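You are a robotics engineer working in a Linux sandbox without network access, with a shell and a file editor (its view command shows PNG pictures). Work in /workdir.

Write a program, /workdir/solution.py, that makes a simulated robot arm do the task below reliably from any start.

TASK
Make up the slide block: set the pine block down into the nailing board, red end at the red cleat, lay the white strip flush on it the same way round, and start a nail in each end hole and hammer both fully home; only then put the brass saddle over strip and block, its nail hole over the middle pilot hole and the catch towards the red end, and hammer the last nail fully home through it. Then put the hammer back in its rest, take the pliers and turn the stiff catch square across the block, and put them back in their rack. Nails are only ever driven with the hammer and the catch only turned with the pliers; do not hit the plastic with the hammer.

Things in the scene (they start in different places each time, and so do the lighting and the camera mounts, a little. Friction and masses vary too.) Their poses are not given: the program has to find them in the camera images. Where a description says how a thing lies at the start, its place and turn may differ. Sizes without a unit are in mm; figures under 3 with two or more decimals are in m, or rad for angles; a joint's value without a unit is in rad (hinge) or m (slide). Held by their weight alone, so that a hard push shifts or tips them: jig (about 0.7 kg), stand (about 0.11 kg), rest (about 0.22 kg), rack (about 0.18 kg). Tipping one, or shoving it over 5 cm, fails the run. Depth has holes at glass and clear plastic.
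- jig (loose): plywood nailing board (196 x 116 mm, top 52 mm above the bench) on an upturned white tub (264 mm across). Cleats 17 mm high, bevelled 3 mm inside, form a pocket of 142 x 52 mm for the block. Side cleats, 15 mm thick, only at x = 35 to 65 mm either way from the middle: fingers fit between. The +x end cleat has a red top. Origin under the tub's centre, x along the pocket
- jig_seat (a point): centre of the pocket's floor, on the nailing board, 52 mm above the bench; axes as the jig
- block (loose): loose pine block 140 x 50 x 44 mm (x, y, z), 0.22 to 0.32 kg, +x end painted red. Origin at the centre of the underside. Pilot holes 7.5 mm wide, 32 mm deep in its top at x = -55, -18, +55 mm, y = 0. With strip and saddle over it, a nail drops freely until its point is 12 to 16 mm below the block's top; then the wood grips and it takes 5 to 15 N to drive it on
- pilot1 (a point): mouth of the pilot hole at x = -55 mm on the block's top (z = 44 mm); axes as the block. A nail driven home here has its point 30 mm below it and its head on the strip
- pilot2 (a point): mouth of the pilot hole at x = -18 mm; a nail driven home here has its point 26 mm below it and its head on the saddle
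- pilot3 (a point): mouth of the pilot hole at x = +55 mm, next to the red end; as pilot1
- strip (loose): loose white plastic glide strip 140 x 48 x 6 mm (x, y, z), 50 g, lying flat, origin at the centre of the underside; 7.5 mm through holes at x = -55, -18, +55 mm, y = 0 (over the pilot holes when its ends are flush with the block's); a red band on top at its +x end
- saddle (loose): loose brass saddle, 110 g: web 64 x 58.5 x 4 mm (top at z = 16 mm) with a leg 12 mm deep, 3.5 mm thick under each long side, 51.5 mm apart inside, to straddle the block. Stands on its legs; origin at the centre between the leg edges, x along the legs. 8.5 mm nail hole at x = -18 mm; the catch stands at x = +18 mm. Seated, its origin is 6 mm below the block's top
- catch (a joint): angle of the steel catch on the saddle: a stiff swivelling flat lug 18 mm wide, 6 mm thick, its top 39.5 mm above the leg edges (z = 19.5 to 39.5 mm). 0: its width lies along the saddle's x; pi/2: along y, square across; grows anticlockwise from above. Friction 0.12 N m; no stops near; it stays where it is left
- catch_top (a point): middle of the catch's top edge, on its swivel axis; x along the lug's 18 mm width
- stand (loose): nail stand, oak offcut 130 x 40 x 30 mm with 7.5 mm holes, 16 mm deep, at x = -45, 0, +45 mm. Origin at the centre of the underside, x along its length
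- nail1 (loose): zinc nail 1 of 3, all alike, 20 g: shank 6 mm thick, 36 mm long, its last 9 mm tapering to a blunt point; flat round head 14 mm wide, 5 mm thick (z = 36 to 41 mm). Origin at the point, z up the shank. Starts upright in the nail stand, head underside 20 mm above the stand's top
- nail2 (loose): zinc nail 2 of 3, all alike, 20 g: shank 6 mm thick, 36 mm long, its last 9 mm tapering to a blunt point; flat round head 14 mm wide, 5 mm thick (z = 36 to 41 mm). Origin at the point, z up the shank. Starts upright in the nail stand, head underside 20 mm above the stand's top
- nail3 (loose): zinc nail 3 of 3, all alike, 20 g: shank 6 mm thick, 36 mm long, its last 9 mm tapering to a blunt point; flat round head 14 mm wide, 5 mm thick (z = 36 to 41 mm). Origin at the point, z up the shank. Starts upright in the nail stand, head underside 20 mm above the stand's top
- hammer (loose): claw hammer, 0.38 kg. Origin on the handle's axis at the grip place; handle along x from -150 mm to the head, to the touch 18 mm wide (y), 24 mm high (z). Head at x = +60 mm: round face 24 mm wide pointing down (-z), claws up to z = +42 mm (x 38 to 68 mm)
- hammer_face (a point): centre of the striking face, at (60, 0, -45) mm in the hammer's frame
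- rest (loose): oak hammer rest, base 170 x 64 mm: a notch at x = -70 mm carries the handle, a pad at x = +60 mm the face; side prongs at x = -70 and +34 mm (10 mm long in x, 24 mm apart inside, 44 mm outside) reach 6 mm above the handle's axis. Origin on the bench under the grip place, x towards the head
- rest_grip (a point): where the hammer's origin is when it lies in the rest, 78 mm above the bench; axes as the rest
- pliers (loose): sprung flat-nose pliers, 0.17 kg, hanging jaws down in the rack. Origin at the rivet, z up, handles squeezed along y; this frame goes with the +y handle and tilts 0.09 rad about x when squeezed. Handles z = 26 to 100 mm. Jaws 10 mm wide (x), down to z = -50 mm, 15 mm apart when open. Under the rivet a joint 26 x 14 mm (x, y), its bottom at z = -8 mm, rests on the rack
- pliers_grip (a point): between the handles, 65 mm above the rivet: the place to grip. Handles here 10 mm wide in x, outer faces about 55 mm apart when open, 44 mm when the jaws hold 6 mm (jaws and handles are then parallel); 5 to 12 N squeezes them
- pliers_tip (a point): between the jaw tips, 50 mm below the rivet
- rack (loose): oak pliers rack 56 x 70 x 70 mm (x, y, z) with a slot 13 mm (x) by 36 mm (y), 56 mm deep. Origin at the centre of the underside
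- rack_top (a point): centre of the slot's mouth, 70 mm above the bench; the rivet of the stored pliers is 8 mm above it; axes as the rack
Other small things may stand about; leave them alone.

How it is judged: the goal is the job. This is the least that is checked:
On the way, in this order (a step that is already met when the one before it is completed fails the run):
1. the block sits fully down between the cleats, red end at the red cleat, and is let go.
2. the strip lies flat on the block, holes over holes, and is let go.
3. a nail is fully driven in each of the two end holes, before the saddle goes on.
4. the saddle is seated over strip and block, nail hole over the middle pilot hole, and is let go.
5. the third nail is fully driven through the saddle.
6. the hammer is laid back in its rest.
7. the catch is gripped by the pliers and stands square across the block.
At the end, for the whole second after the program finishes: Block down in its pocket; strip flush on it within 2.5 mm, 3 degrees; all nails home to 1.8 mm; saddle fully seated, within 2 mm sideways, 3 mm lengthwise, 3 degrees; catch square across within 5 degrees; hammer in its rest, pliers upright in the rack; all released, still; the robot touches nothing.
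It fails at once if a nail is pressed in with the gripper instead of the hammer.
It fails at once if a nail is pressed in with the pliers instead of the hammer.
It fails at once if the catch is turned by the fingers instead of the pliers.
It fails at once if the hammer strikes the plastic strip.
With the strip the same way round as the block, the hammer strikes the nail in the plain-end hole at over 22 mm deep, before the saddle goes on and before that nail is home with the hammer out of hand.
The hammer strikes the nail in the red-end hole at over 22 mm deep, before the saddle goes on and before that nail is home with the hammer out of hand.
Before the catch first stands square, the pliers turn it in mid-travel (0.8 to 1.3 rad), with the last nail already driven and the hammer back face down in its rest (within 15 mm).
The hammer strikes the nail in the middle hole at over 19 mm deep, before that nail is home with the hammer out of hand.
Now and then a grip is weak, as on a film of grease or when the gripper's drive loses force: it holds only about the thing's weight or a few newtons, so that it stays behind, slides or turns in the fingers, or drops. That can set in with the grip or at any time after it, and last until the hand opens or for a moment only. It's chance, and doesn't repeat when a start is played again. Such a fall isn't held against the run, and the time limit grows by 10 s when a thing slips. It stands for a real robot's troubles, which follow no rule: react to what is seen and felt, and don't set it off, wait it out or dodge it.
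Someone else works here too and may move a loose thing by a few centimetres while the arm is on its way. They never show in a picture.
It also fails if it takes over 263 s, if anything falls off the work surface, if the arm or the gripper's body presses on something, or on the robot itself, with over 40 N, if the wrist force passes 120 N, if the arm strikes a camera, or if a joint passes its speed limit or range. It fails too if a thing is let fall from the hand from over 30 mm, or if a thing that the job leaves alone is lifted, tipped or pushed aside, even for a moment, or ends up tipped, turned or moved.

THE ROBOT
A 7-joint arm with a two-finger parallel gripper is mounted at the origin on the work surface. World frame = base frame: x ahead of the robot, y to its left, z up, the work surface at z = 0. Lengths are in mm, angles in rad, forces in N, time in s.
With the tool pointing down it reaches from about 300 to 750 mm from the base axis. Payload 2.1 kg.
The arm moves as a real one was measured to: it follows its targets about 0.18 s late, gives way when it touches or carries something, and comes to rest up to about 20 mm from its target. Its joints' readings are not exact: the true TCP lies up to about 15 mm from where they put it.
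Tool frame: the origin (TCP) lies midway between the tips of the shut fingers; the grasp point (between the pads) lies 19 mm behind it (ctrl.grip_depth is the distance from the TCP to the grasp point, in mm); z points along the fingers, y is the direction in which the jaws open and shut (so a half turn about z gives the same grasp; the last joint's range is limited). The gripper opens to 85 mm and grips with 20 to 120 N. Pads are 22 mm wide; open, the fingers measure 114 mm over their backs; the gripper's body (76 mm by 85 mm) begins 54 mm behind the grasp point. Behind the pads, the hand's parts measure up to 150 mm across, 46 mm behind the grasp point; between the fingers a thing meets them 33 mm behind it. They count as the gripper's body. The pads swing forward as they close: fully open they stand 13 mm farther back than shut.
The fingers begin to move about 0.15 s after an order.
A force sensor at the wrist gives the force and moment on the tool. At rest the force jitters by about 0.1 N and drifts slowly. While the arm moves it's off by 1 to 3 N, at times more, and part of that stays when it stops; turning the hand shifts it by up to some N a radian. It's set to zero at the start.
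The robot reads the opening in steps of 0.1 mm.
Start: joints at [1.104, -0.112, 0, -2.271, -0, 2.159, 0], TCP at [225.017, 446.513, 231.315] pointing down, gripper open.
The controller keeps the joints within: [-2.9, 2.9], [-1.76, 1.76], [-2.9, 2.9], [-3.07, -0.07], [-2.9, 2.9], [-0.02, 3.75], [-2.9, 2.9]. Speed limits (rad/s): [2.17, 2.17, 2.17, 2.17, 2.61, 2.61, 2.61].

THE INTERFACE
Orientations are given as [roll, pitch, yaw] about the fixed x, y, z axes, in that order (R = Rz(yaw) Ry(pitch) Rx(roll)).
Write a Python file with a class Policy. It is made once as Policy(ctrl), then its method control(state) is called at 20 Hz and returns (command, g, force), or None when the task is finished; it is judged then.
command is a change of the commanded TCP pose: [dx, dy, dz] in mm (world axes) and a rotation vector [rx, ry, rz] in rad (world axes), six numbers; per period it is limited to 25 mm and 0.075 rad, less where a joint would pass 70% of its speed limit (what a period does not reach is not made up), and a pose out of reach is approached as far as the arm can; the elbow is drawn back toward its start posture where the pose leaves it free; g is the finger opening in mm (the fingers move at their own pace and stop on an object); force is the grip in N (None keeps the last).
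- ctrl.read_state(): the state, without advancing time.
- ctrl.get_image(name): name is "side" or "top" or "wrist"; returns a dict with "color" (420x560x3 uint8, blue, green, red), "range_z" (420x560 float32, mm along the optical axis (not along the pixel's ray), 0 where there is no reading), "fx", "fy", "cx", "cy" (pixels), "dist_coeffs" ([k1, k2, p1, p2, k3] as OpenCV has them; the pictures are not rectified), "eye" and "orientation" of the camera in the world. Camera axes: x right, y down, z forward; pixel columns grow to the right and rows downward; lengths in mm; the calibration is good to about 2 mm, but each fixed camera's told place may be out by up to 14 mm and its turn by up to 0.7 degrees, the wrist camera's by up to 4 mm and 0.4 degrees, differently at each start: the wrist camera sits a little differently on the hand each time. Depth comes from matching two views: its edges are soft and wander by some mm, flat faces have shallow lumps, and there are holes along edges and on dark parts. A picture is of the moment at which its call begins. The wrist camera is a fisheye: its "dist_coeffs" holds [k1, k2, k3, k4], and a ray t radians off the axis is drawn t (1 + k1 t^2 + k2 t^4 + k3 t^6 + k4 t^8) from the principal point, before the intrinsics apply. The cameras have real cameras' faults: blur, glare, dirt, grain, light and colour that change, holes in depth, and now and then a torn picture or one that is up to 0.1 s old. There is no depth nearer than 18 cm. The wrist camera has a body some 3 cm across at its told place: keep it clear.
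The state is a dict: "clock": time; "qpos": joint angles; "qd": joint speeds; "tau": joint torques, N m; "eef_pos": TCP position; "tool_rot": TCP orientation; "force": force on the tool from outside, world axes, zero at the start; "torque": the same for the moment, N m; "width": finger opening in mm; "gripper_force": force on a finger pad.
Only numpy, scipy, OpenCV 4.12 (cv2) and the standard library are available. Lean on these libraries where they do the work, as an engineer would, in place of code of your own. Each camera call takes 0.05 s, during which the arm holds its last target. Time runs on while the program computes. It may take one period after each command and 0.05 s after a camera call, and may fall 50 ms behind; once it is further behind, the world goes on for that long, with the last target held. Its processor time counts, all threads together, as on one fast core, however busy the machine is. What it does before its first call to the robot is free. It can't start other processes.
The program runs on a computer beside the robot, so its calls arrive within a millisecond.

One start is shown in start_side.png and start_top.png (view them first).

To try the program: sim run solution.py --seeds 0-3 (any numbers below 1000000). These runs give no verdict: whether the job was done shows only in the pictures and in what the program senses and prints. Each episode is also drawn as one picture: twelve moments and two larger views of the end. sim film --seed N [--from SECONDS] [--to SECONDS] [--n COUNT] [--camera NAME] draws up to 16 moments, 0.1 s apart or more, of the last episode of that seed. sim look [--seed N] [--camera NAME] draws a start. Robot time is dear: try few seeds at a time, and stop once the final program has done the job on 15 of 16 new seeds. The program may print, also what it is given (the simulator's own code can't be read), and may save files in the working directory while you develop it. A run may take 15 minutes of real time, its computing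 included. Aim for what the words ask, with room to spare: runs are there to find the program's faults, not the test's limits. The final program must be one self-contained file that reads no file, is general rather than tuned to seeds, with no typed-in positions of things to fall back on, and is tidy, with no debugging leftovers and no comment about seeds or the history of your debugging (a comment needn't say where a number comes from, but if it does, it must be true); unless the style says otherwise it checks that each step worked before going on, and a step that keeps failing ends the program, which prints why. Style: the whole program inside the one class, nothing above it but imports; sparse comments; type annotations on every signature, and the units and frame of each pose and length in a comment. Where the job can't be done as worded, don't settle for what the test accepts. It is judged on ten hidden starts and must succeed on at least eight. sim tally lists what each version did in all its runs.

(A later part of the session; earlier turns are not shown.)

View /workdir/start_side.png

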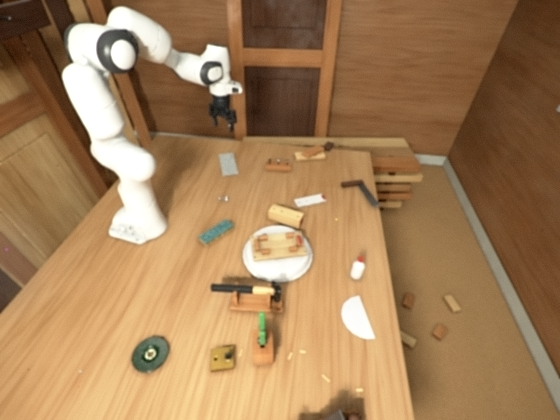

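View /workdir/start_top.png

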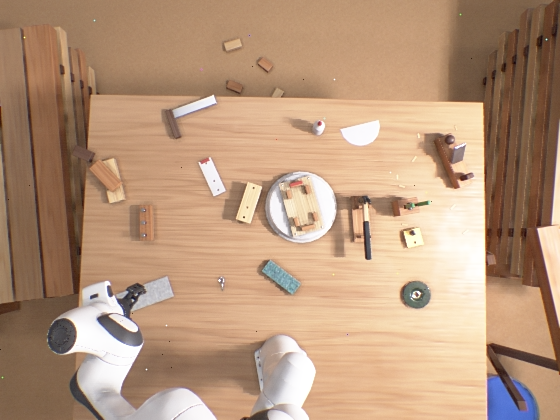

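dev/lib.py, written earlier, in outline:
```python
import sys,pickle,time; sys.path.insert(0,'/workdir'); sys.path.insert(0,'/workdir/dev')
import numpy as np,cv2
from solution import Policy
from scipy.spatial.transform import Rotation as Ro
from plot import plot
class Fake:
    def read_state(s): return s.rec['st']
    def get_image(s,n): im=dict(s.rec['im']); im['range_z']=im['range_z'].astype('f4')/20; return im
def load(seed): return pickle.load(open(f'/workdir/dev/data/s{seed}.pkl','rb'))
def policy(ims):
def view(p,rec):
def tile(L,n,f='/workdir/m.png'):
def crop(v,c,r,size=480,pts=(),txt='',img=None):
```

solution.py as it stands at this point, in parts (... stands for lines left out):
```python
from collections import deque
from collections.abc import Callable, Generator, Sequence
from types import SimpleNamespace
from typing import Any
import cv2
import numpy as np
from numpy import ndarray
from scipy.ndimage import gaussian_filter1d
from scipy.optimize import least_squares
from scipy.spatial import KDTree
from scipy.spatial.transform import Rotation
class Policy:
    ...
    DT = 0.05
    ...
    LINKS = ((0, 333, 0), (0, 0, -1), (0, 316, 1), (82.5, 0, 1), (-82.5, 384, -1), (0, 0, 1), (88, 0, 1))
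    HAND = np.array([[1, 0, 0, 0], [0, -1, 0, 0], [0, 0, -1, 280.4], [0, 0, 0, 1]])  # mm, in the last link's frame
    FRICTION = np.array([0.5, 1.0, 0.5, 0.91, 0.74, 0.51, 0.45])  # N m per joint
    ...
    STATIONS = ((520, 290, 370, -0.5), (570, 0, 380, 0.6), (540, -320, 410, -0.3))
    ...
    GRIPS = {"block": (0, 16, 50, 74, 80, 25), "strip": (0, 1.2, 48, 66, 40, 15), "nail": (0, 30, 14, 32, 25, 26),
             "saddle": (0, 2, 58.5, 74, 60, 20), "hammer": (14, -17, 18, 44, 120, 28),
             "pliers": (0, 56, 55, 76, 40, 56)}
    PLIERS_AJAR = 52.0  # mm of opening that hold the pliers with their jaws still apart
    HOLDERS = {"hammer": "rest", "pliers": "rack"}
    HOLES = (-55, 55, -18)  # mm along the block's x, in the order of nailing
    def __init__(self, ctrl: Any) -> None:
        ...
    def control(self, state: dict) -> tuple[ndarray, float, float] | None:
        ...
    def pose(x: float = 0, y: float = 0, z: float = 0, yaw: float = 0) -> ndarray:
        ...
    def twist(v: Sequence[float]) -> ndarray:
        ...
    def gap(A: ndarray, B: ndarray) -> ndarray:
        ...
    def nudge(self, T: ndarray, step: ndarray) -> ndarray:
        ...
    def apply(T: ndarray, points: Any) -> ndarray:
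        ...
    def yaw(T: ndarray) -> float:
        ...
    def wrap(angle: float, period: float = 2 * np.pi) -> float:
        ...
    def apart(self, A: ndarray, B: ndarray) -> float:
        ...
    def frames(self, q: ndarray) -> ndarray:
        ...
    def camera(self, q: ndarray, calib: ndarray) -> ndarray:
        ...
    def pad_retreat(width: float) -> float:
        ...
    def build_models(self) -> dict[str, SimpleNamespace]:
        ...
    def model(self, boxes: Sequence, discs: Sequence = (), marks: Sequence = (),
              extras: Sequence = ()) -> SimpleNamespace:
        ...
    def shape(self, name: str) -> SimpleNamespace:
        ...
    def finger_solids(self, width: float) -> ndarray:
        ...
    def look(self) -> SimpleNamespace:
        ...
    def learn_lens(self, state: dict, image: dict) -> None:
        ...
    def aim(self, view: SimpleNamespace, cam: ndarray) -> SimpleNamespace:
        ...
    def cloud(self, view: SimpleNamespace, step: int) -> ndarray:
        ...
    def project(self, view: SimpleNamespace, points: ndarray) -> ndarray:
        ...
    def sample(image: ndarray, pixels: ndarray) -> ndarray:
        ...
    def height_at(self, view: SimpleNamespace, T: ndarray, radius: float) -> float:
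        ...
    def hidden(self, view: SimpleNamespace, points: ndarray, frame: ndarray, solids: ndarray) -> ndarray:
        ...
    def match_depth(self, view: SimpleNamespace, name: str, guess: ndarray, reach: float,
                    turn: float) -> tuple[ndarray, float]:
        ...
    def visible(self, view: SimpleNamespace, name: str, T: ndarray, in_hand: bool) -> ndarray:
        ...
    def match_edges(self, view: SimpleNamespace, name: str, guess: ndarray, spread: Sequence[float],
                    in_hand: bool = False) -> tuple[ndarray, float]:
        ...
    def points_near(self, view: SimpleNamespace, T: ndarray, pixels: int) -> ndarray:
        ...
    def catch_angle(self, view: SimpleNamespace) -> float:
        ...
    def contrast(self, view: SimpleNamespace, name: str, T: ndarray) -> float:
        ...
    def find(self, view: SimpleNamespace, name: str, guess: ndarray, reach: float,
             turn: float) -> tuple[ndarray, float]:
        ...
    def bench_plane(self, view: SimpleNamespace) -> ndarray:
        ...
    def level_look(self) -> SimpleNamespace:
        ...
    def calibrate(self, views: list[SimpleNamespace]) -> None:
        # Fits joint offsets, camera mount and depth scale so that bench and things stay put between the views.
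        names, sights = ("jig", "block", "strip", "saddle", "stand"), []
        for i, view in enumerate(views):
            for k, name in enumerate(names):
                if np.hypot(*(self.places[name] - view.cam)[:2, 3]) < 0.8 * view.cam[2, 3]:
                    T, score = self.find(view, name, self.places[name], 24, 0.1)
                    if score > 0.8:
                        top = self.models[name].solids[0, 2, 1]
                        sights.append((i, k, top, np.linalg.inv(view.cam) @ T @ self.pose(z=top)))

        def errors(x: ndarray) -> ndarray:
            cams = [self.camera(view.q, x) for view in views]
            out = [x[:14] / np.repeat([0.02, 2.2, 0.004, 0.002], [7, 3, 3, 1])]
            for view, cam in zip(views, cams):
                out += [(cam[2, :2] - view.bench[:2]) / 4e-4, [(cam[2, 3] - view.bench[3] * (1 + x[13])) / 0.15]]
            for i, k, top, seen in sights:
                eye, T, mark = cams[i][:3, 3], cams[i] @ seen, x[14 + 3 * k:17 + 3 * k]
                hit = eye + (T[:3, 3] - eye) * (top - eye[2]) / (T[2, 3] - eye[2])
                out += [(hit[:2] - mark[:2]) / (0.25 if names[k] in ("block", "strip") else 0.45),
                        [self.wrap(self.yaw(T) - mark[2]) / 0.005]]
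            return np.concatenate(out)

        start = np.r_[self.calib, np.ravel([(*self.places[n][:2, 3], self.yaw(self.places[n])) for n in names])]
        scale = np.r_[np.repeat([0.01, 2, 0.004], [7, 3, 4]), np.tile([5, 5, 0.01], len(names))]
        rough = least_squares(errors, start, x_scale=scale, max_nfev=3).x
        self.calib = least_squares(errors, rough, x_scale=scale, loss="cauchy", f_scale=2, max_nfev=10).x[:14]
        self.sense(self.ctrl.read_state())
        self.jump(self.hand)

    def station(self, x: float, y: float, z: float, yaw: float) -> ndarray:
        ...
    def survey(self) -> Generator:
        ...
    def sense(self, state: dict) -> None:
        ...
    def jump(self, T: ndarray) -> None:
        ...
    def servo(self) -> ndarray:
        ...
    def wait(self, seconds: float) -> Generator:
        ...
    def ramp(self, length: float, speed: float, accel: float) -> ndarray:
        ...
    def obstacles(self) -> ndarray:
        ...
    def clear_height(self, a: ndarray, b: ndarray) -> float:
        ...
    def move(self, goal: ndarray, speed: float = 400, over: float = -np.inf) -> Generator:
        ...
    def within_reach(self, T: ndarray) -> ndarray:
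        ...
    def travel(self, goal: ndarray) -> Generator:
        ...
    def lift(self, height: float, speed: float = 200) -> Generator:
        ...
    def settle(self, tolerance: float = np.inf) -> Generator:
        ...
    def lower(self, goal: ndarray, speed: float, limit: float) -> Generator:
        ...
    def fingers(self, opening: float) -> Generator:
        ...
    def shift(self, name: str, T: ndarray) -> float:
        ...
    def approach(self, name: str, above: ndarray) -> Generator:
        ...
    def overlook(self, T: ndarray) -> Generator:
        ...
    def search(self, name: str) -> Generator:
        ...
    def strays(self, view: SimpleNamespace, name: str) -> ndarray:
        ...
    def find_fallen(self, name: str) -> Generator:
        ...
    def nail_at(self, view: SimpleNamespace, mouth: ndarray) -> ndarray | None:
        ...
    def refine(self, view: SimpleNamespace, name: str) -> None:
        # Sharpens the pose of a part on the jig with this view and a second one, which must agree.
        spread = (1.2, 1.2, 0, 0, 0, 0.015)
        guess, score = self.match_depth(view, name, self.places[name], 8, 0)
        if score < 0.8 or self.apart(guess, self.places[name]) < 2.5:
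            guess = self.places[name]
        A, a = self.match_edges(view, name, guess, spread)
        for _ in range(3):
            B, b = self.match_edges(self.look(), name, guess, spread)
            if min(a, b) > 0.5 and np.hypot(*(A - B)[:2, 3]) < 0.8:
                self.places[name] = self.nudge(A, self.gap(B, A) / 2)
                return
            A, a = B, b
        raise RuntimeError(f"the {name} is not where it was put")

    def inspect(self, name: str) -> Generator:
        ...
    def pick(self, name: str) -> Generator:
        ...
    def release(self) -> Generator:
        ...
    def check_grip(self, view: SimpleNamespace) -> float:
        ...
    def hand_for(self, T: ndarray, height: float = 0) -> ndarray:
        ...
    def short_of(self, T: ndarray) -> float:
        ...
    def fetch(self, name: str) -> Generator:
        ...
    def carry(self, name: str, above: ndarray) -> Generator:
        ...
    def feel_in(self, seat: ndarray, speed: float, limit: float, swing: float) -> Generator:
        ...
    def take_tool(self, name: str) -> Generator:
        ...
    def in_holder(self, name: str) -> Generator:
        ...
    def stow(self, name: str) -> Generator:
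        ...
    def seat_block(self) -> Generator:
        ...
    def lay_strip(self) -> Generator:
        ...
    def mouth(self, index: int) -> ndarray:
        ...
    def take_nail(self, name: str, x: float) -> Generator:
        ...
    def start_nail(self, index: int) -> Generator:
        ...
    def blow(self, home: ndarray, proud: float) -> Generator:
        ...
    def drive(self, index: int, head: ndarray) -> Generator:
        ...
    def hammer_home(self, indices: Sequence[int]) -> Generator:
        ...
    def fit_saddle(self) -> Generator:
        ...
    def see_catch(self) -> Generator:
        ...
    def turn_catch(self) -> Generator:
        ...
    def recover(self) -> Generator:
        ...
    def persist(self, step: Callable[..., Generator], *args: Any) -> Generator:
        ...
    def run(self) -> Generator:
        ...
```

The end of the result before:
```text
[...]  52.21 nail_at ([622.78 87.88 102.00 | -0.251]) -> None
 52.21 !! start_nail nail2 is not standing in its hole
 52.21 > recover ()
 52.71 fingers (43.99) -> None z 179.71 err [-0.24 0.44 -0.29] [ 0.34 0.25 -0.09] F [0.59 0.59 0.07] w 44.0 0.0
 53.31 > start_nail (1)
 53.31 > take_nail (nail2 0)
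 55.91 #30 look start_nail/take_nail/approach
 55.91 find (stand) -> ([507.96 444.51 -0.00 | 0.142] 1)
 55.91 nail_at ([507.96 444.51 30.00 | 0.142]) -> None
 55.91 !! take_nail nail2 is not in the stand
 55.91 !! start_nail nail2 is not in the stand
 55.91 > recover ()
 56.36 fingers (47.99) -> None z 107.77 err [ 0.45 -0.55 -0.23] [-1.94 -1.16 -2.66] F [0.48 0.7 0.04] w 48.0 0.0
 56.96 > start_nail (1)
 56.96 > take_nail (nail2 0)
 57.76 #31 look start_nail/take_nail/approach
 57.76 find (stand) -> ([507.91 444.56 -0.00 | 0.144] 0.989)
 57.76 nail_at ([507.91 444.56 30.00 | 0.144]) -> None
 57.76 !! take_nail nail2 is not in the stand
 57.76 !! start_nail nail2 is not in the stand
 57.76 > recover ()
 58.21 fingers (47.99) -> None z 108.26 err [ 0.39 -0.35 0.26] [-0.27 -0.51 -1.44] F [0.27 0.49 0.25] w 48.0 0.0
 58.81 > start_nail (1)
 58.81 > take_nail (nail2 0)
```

```bash
cd /workdir && python3 - <<'E'
s=open('solution.py').read()
s=s.replace("""        guess, score = self.match_depth(view, name, self.places[name], 8, 0)
        if score < 0.8 or self.apart(guess, self.places[name]) < 2.5:
            guess = self.places[name]
        A, a = self.match_edges(view, name, guess, spread)
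        for _ in range(3):
            B, b = self.match_edges(self.look(), name, guess, spread)
""","""        A, a = self.match_edges(view, name, self.places[name], spread)
        for _ in range(3):
            B, b = self.match_edges(self.look(), name, self.places[name], spread)
""")
open('solution.py','w').write(s)
E
grep -h "calib \[" dev/data/s?.txt | cut -c1-150; grep -h "#[0-4] look" dev/data/s2.txt
cat > dev/c1.py <<'E'
from lib import *
import solution
from scipy.optimize import least_squares as LS
for seed in sys.argv[1:]:
    log,ims=load(seed); p=policy(ims); views=[]
    for r in ims[:5]:
        view(p,r); views.append(p.level_look())
    cap={}
    def ls(f,x,**k):
        r=LS(f,x,**k); cap['f'],cap['x'],cap['s']=f,r.x,[c.cell_contents for c in f.__closure__]; return r
    solution.least_squares=ls
    t=time.process_time(); p.calibrate(views); t=time.process_time()-t
    e=cap['f'](cap['x']); sights=[c for c in cap['s'] if isinstance(c,list) and isinstance(c[0],tuple)][0]
    print('seed',seed,'%.2fs'%t,p.calib*np.repeat([1e3,1,1e3],[7,3,4])); print(' planes',np.round(e[14:29],1))
    print(' ',' '.join('%d%s%s'%(s[0],"JBSaT"[s[1]],np.round(r,1)) for s,r in zip(sights,e[29:].reshape(-1,3))))
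E
python3 dev/c1.py 0 1 2 3 4
```

```text
  9.62 calib [  0.85   2.81   2.09 -13.17   9.96 -15.83 -13.7   -2.71  -2.51  -2.24   0.68   6.97   1.27  -1.15] [-69.65 17.93 141.19 | 2.861 0.001 1.
  9.63 calib [  0.03   4.49   1.85  -6.37  10.18 -20.98 -12.22   1.85  -2.1   -1.31   1.1    3.21   0.13  -0.87] [-69.65 17.93 141.20 | 2.861 0.001 1.
  9.80 calib [  7.36  -4.5    2.53 -71.78  10.49  35.59 -20.74  -1.86   2.38 -12.53  -0.58  -1.72  -0.74 -20.96] [-69.65 17.92 141.20 | 2.861 0.001 1.
  9.86 calib [ -0.04   3.01   1.9  -12.48   9.89 -16.44 -14.93  -1.23  -0.4   -1.51   1.16   4.66   0.78   3.22] [-69.65 17.93 141.20 | 2.861 0.001 1.
  9.96 calib [  0.23   5.17   1.55   0.33  10.35 -27.16  -7.72  -0.78   1.12  -2.87   1.14   2.91   0.58   4.59] [-69.65 17.92 141.19 | 2.861 0.001 1.
  0.00 #0 look survey/level_look
  2.35 #1 look survey/level_look
  4.51 #2 look survey/level_look
  6.78 #3 look survey/level_look
  9.64 #4 look survey/level_look
seed 0 0.16s [  0.73   2.82   2.07 -13.04   9.97 -15.96 -13.69  -2.7   -2.5   -2.23   0.67   6.96   1.27  -1.06]
 planes [-0.3 -1.7 -1.4 -0.1 -0.  -0.2 -0.5 -0.1 -0.1 -0.6  1.   0.5  1.   0.4  1.1]
  0S[-0.2 -0.4 -0. ] 0T[-5.4  0.4  3.1] 1J[-0.1  1.4  0.2] 1B[-0.  -0.5 -0.1] 1S[ 0.3 -0.   0. ] 1T[-0.3 -0.3  0.1] 2J[ 0.1 -2.9 -0.2] 2B[-0.4  0.7  0.1] 3a[-0.  0.  0.] 4B[ 0.5 -0.1  0. ] 4S[-0.1  0.4 -0. ] 4T[ 3.1 -0.1 -2. ]
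seed 1 0.14s [ -0.     4.48   1.86  -6.34  10.17 -21.02 -12.13   1.87  -2.11  -1.29   1.1    3.22   0.13  -0.9 ]
 planes [ 0.4 -1.7 -0.6 -0.1  0.2 -0.2 -0.3 -0.1  0.  -0.5  1.   0.1  0.6  0.6  0.9]
  0T[-7.3 -0.3  0.8] 1B[-0.1 -0.7 -0.4] 1S[-0.1  0.4  0.1] 1T[ 0.6  0.3 -0.8] 2J[-0.2  0.2  0.7] 2B[0.3 0.1 0.2] 2S[-0.7 -0.4  0.2] 3a[ 0.  0. -0.] 4J[ 0.2 -0.2 -0.7] 4B[-0.1  0.7  0.1] 4S[ 0.9 -0.  -0.3]
seed 2 0.16s [  7.34  -4.51   2.53 -71.79  10.5   35.6  -20.75  -1.86   2.38 -12.52  -0.58  -1.72  -0.74 -20.96]
 planes [-0.2 -1.9 -2.1  0.  -1.  -0.6 -0.7 -0.  -0.  -0.4  1.1  3.3  3.1  0.6  1.5]
  0S[ 0.3  2.6 -0.6] 1B[-9.   3.7 -1.2] 1S[19.4 -3.6 -0.8] 1T[ 0.1 -6.4 -1.2] 2J[-3.6  9.  -1.3] 2B[ 0.7 -0.5  0.5] 3J[  3.7 -12.6   0.7] 3a[-0.   0.1 -0.3] 4B[ 32.7 -19.6  -0.2] 4S[-5.5  2.2  0.5] 4T[0.  1.5 0.5]
seed 3 0.18s [ -0.04   2.94   1.91 -12.91   9.88 -16.07 -15.04  -1.25  -0.38  -1.64   1.16   4.66   0.78   3.25]
 planes [ 0.1 -1.4 -1.1 -0.2  0.1 -0.1 -0.4  0.   0.1 -0.3  0.5  0.2  0.7  0.6  2.4]
  0T[-0.9 -0.2 -0.4] 1B[-0.3 -0.5 -0.5] 1S[ 0.   0.6 -0.2] 1T[0.9 0.2 0.4] 2J[-0.1  1.1  0.2] 2B[-0.1  0.7  0.9] 2S[-0.7 -0.7  0.5] 3J[ 0.1 -1.1 -0.2] 3a[-0.  0.  0.] 4B[ 0.4 -0.2 -0.3] 4S[ 0.7  0.1 -0.3]
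seed 4 0.18s [  0.22   5.18   1.55   0.39  10.35 -27.21  -7.7   -0.78   1.13  -2.85   1.14   2.91   0.59   4.6 ]
 planes [ 0.6 -1.6 -0.7 -0.5  0.3  0.  -0.1  0.1  0.2 -0.3  0.3 -0.1  0.   0.6  1.6]
  0B[-0.4 -0.2  0.1] 1J[ 0.3  1.3 -1.6] 1B[ 0.3 -1.   0. ] 1S[0.1 0.3 0.2] 1T[-1.2  0.2  0.4] 2J[-0.3 -1.3  1.6] 3a[ 0. -0.  0.] 4B[ 0.2  2.4 -0.2] 4S[-0.1 -0.3 -0.2] 4T[ 1.2 -0.2 -0.4]
```

```bash
cd /workdir && python3 - <<'E'
s=open('solution.py').read()
old=s[s.index("        rough = least_squares(errors"):s.index("        self.sense(self.ctrl.read_state())\n        self.jump(self.hand)\n\n    def station")]
new='''        # Any one thing may have been moved between the views, so each in turn is left out of a first fit.
        owner = np.r_[np.full(14 + 3 * len(views), -1), np.repeat([k for _, k, _, _ in sights], 3)]
        rough = [least_squares(lambda x: errors(x) * np.where(owner == k, 0.01, 1), start, x_scale=scale, max_nfev=3).x
                 for k in range(len(names))]
        start = min(rough, key=lambda x: np.log1p(errors(x) ** 2 / 4).sum())
        self.calib = least_squares(errors, start, x_scale=scale, loss="cauchy", f_scale=2, max_nfev=10).x[:14]
'''
s=s.replace(old,new)
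open('solution.py','w').write(s)
E
cat > dev/c2.py <<'E'
from lib import *
rng=np.random.default_rng(1)
for seed in sys.argv[1:]:
    log,ims=load(seed); p=policy(ims); views=[]
    for r in ims[:5]:
        view(p,r); views.append(p.level_look())
    Q=[r['st']['qpos'] for r in ims[5:]]; f0=p.find; cache={}
    def run(name=None,k=9,d=0):
        def f(v,n,*a):
            i=[id(x) for x in views].index(id(v))
            if (i,n) not in cache: cache[i,n]=f0(v,n,*a)
            T,s=cache[i,n]; return (p.nudge(T,d) if n==name and i>=k else T),s
        p.find=f; p.calib=np.zeros(14); p.calibrate(views)
        # where a point seen from 70 mm higher lies in the hand frame
        return np.array([p.camera(np.array(q),p.calib)[:3,3] for q in Q]),p.calib.copy()
    ref,c0=run(); print(seed,c0*np.repeat([1e3,1,1e3],[7,3,4]))
    if seed=='2': continue
    for name in('jig','block','strip','stand'):
        out=[]
        for k in(1,2,3,4):
            a=rng.uniform(0,6.3); m=rng.uniform(10,28); P,c=run(name,k,np.r_[m*np.cos(a),m*np.sin(a),0,0,0,rng.normal()*.05]); e=P-ref; e[:,:2]-=e[:,:2].mean(0)
            out.append('%.1f/%.1f'%(abs(e).max(),abs(c-c0)[7:10].max()))
        print('  ',name,out)
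E
python3 dev/c2.py 0 1 2 3 4; python3 dev/c1.py 2
```

```text
0 [  0.72   2.82   2.07 -13.03   9.97 -15.97 -13.69  -2.7   -2.5   -2.23   0.67   6.96   1.27  -1.05]
   jig ['0.0/0.0', '0.4/0.1', '0.0/0.0', '0.0/0.0']
   block ['0.0/0.0', '0.9/0.1', '0.8/0.3', '0.8/0.2']
   strip ['2.1/2.5', '0.6/0.6', '1.3/2.2', '2.1/2.4']
   stand ['1.3/0.6', '1.1/0.4', '0.3/0.1', '2.0/0.2']
1 [ -0.83   4.84   2.03  -3.82  10.13 -23.14 -11.37   1.97  -2.21  -0.55   1.12   3.25   0.09  -0.88]
   jig ['0.0/0.0', '0.0/0.0', '0.3/0.7', '0.7/0.5']
   block ['0.0/0.0', '0.9/2.1', '0.9/2.1', '0.8/1.8']
   strip ['0.0/0.0', '1.3/1.7', '0.2/0.4', '0.9/2.1']
   stand ['1.1/0.5', '0.0/0.0', '0.0/0.0', '0.0/0.0']
2 [  0.52   3.33   2.8  -13.84   9.94 -14.39 -19.52  -0.89  -3.12  -4.05  -0.53  -1.65  -0.55   0.36]
3 [ -0.04   2.94   1.91 -12.91   9.88 -16.07 -15.04  -1.25  -0.38  -1.64   1.16   4.66   0.78   3.25]
   jig ['0.0/0.0', '0.0/0.0', '0.6/0.4', '0.0/0.0']
   block ['0.0/0.0', '1.3/0.6', '0.1/0.2', '0.5/0.4']
   strip ['0.0/0.0', '0.8/0.9', '0.6/0.9', '0.9/0.8']
   stand ['1.6/0.9', '0.0/0.0', '0.0/0.0', '0.0/0.0']
4 [  0.22   5.18   1.55   0.39  10.35 -27.21  -7.7   -0.78   1.13  -2.85   1.14   2.91   0.59   4.6 ]
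   jig ['0.0/0.0', '0.8/1.2', '0.0/0.0', '0.0/0.0']
   block ['1.0/2.0', '0.9/1.9', '0.7/1.6', '0.9/1.9']
   strip ['0.0/0.1', '0.4/0.4', '2.9/0.4', '2.5/0.6']
   stand ['0.0/0.0', '3.2/0.7', '0.4/0.1', '0.5/0.7']
seed 2 0.31s [  0.52   3.33   2.8  -13.84   9.94 -14.39 -19.52  -0.89  -3.12  -4.05  -0.53  -1.65  -0.55   0.36]
 planes [-0.4 -1.7 -0.8  0.3 -0.1 -0.2 -0.8 -0.   0.1 -0.2  0.7  0.5  1.3  0.2  0.4]
  0S[-0.3 -0.1 -0.5] 1B[ 2.2  4.1 -0.7] 1S[-0.2  0.2 -0.1] 1T[-4.4 -1.1 -0.5] 2J[-0.   0.6 -1.8] 2B[3.  2.3 0.9] 3J[ 0.1 -0.8  1.1] 3a[-0.1 -0.1 -0.3] 4B[ 69.6 -30.7  -0.9] 4S[ 0.4 -0.2 -0. ] 4T[12.   0.8 -0. ]
```

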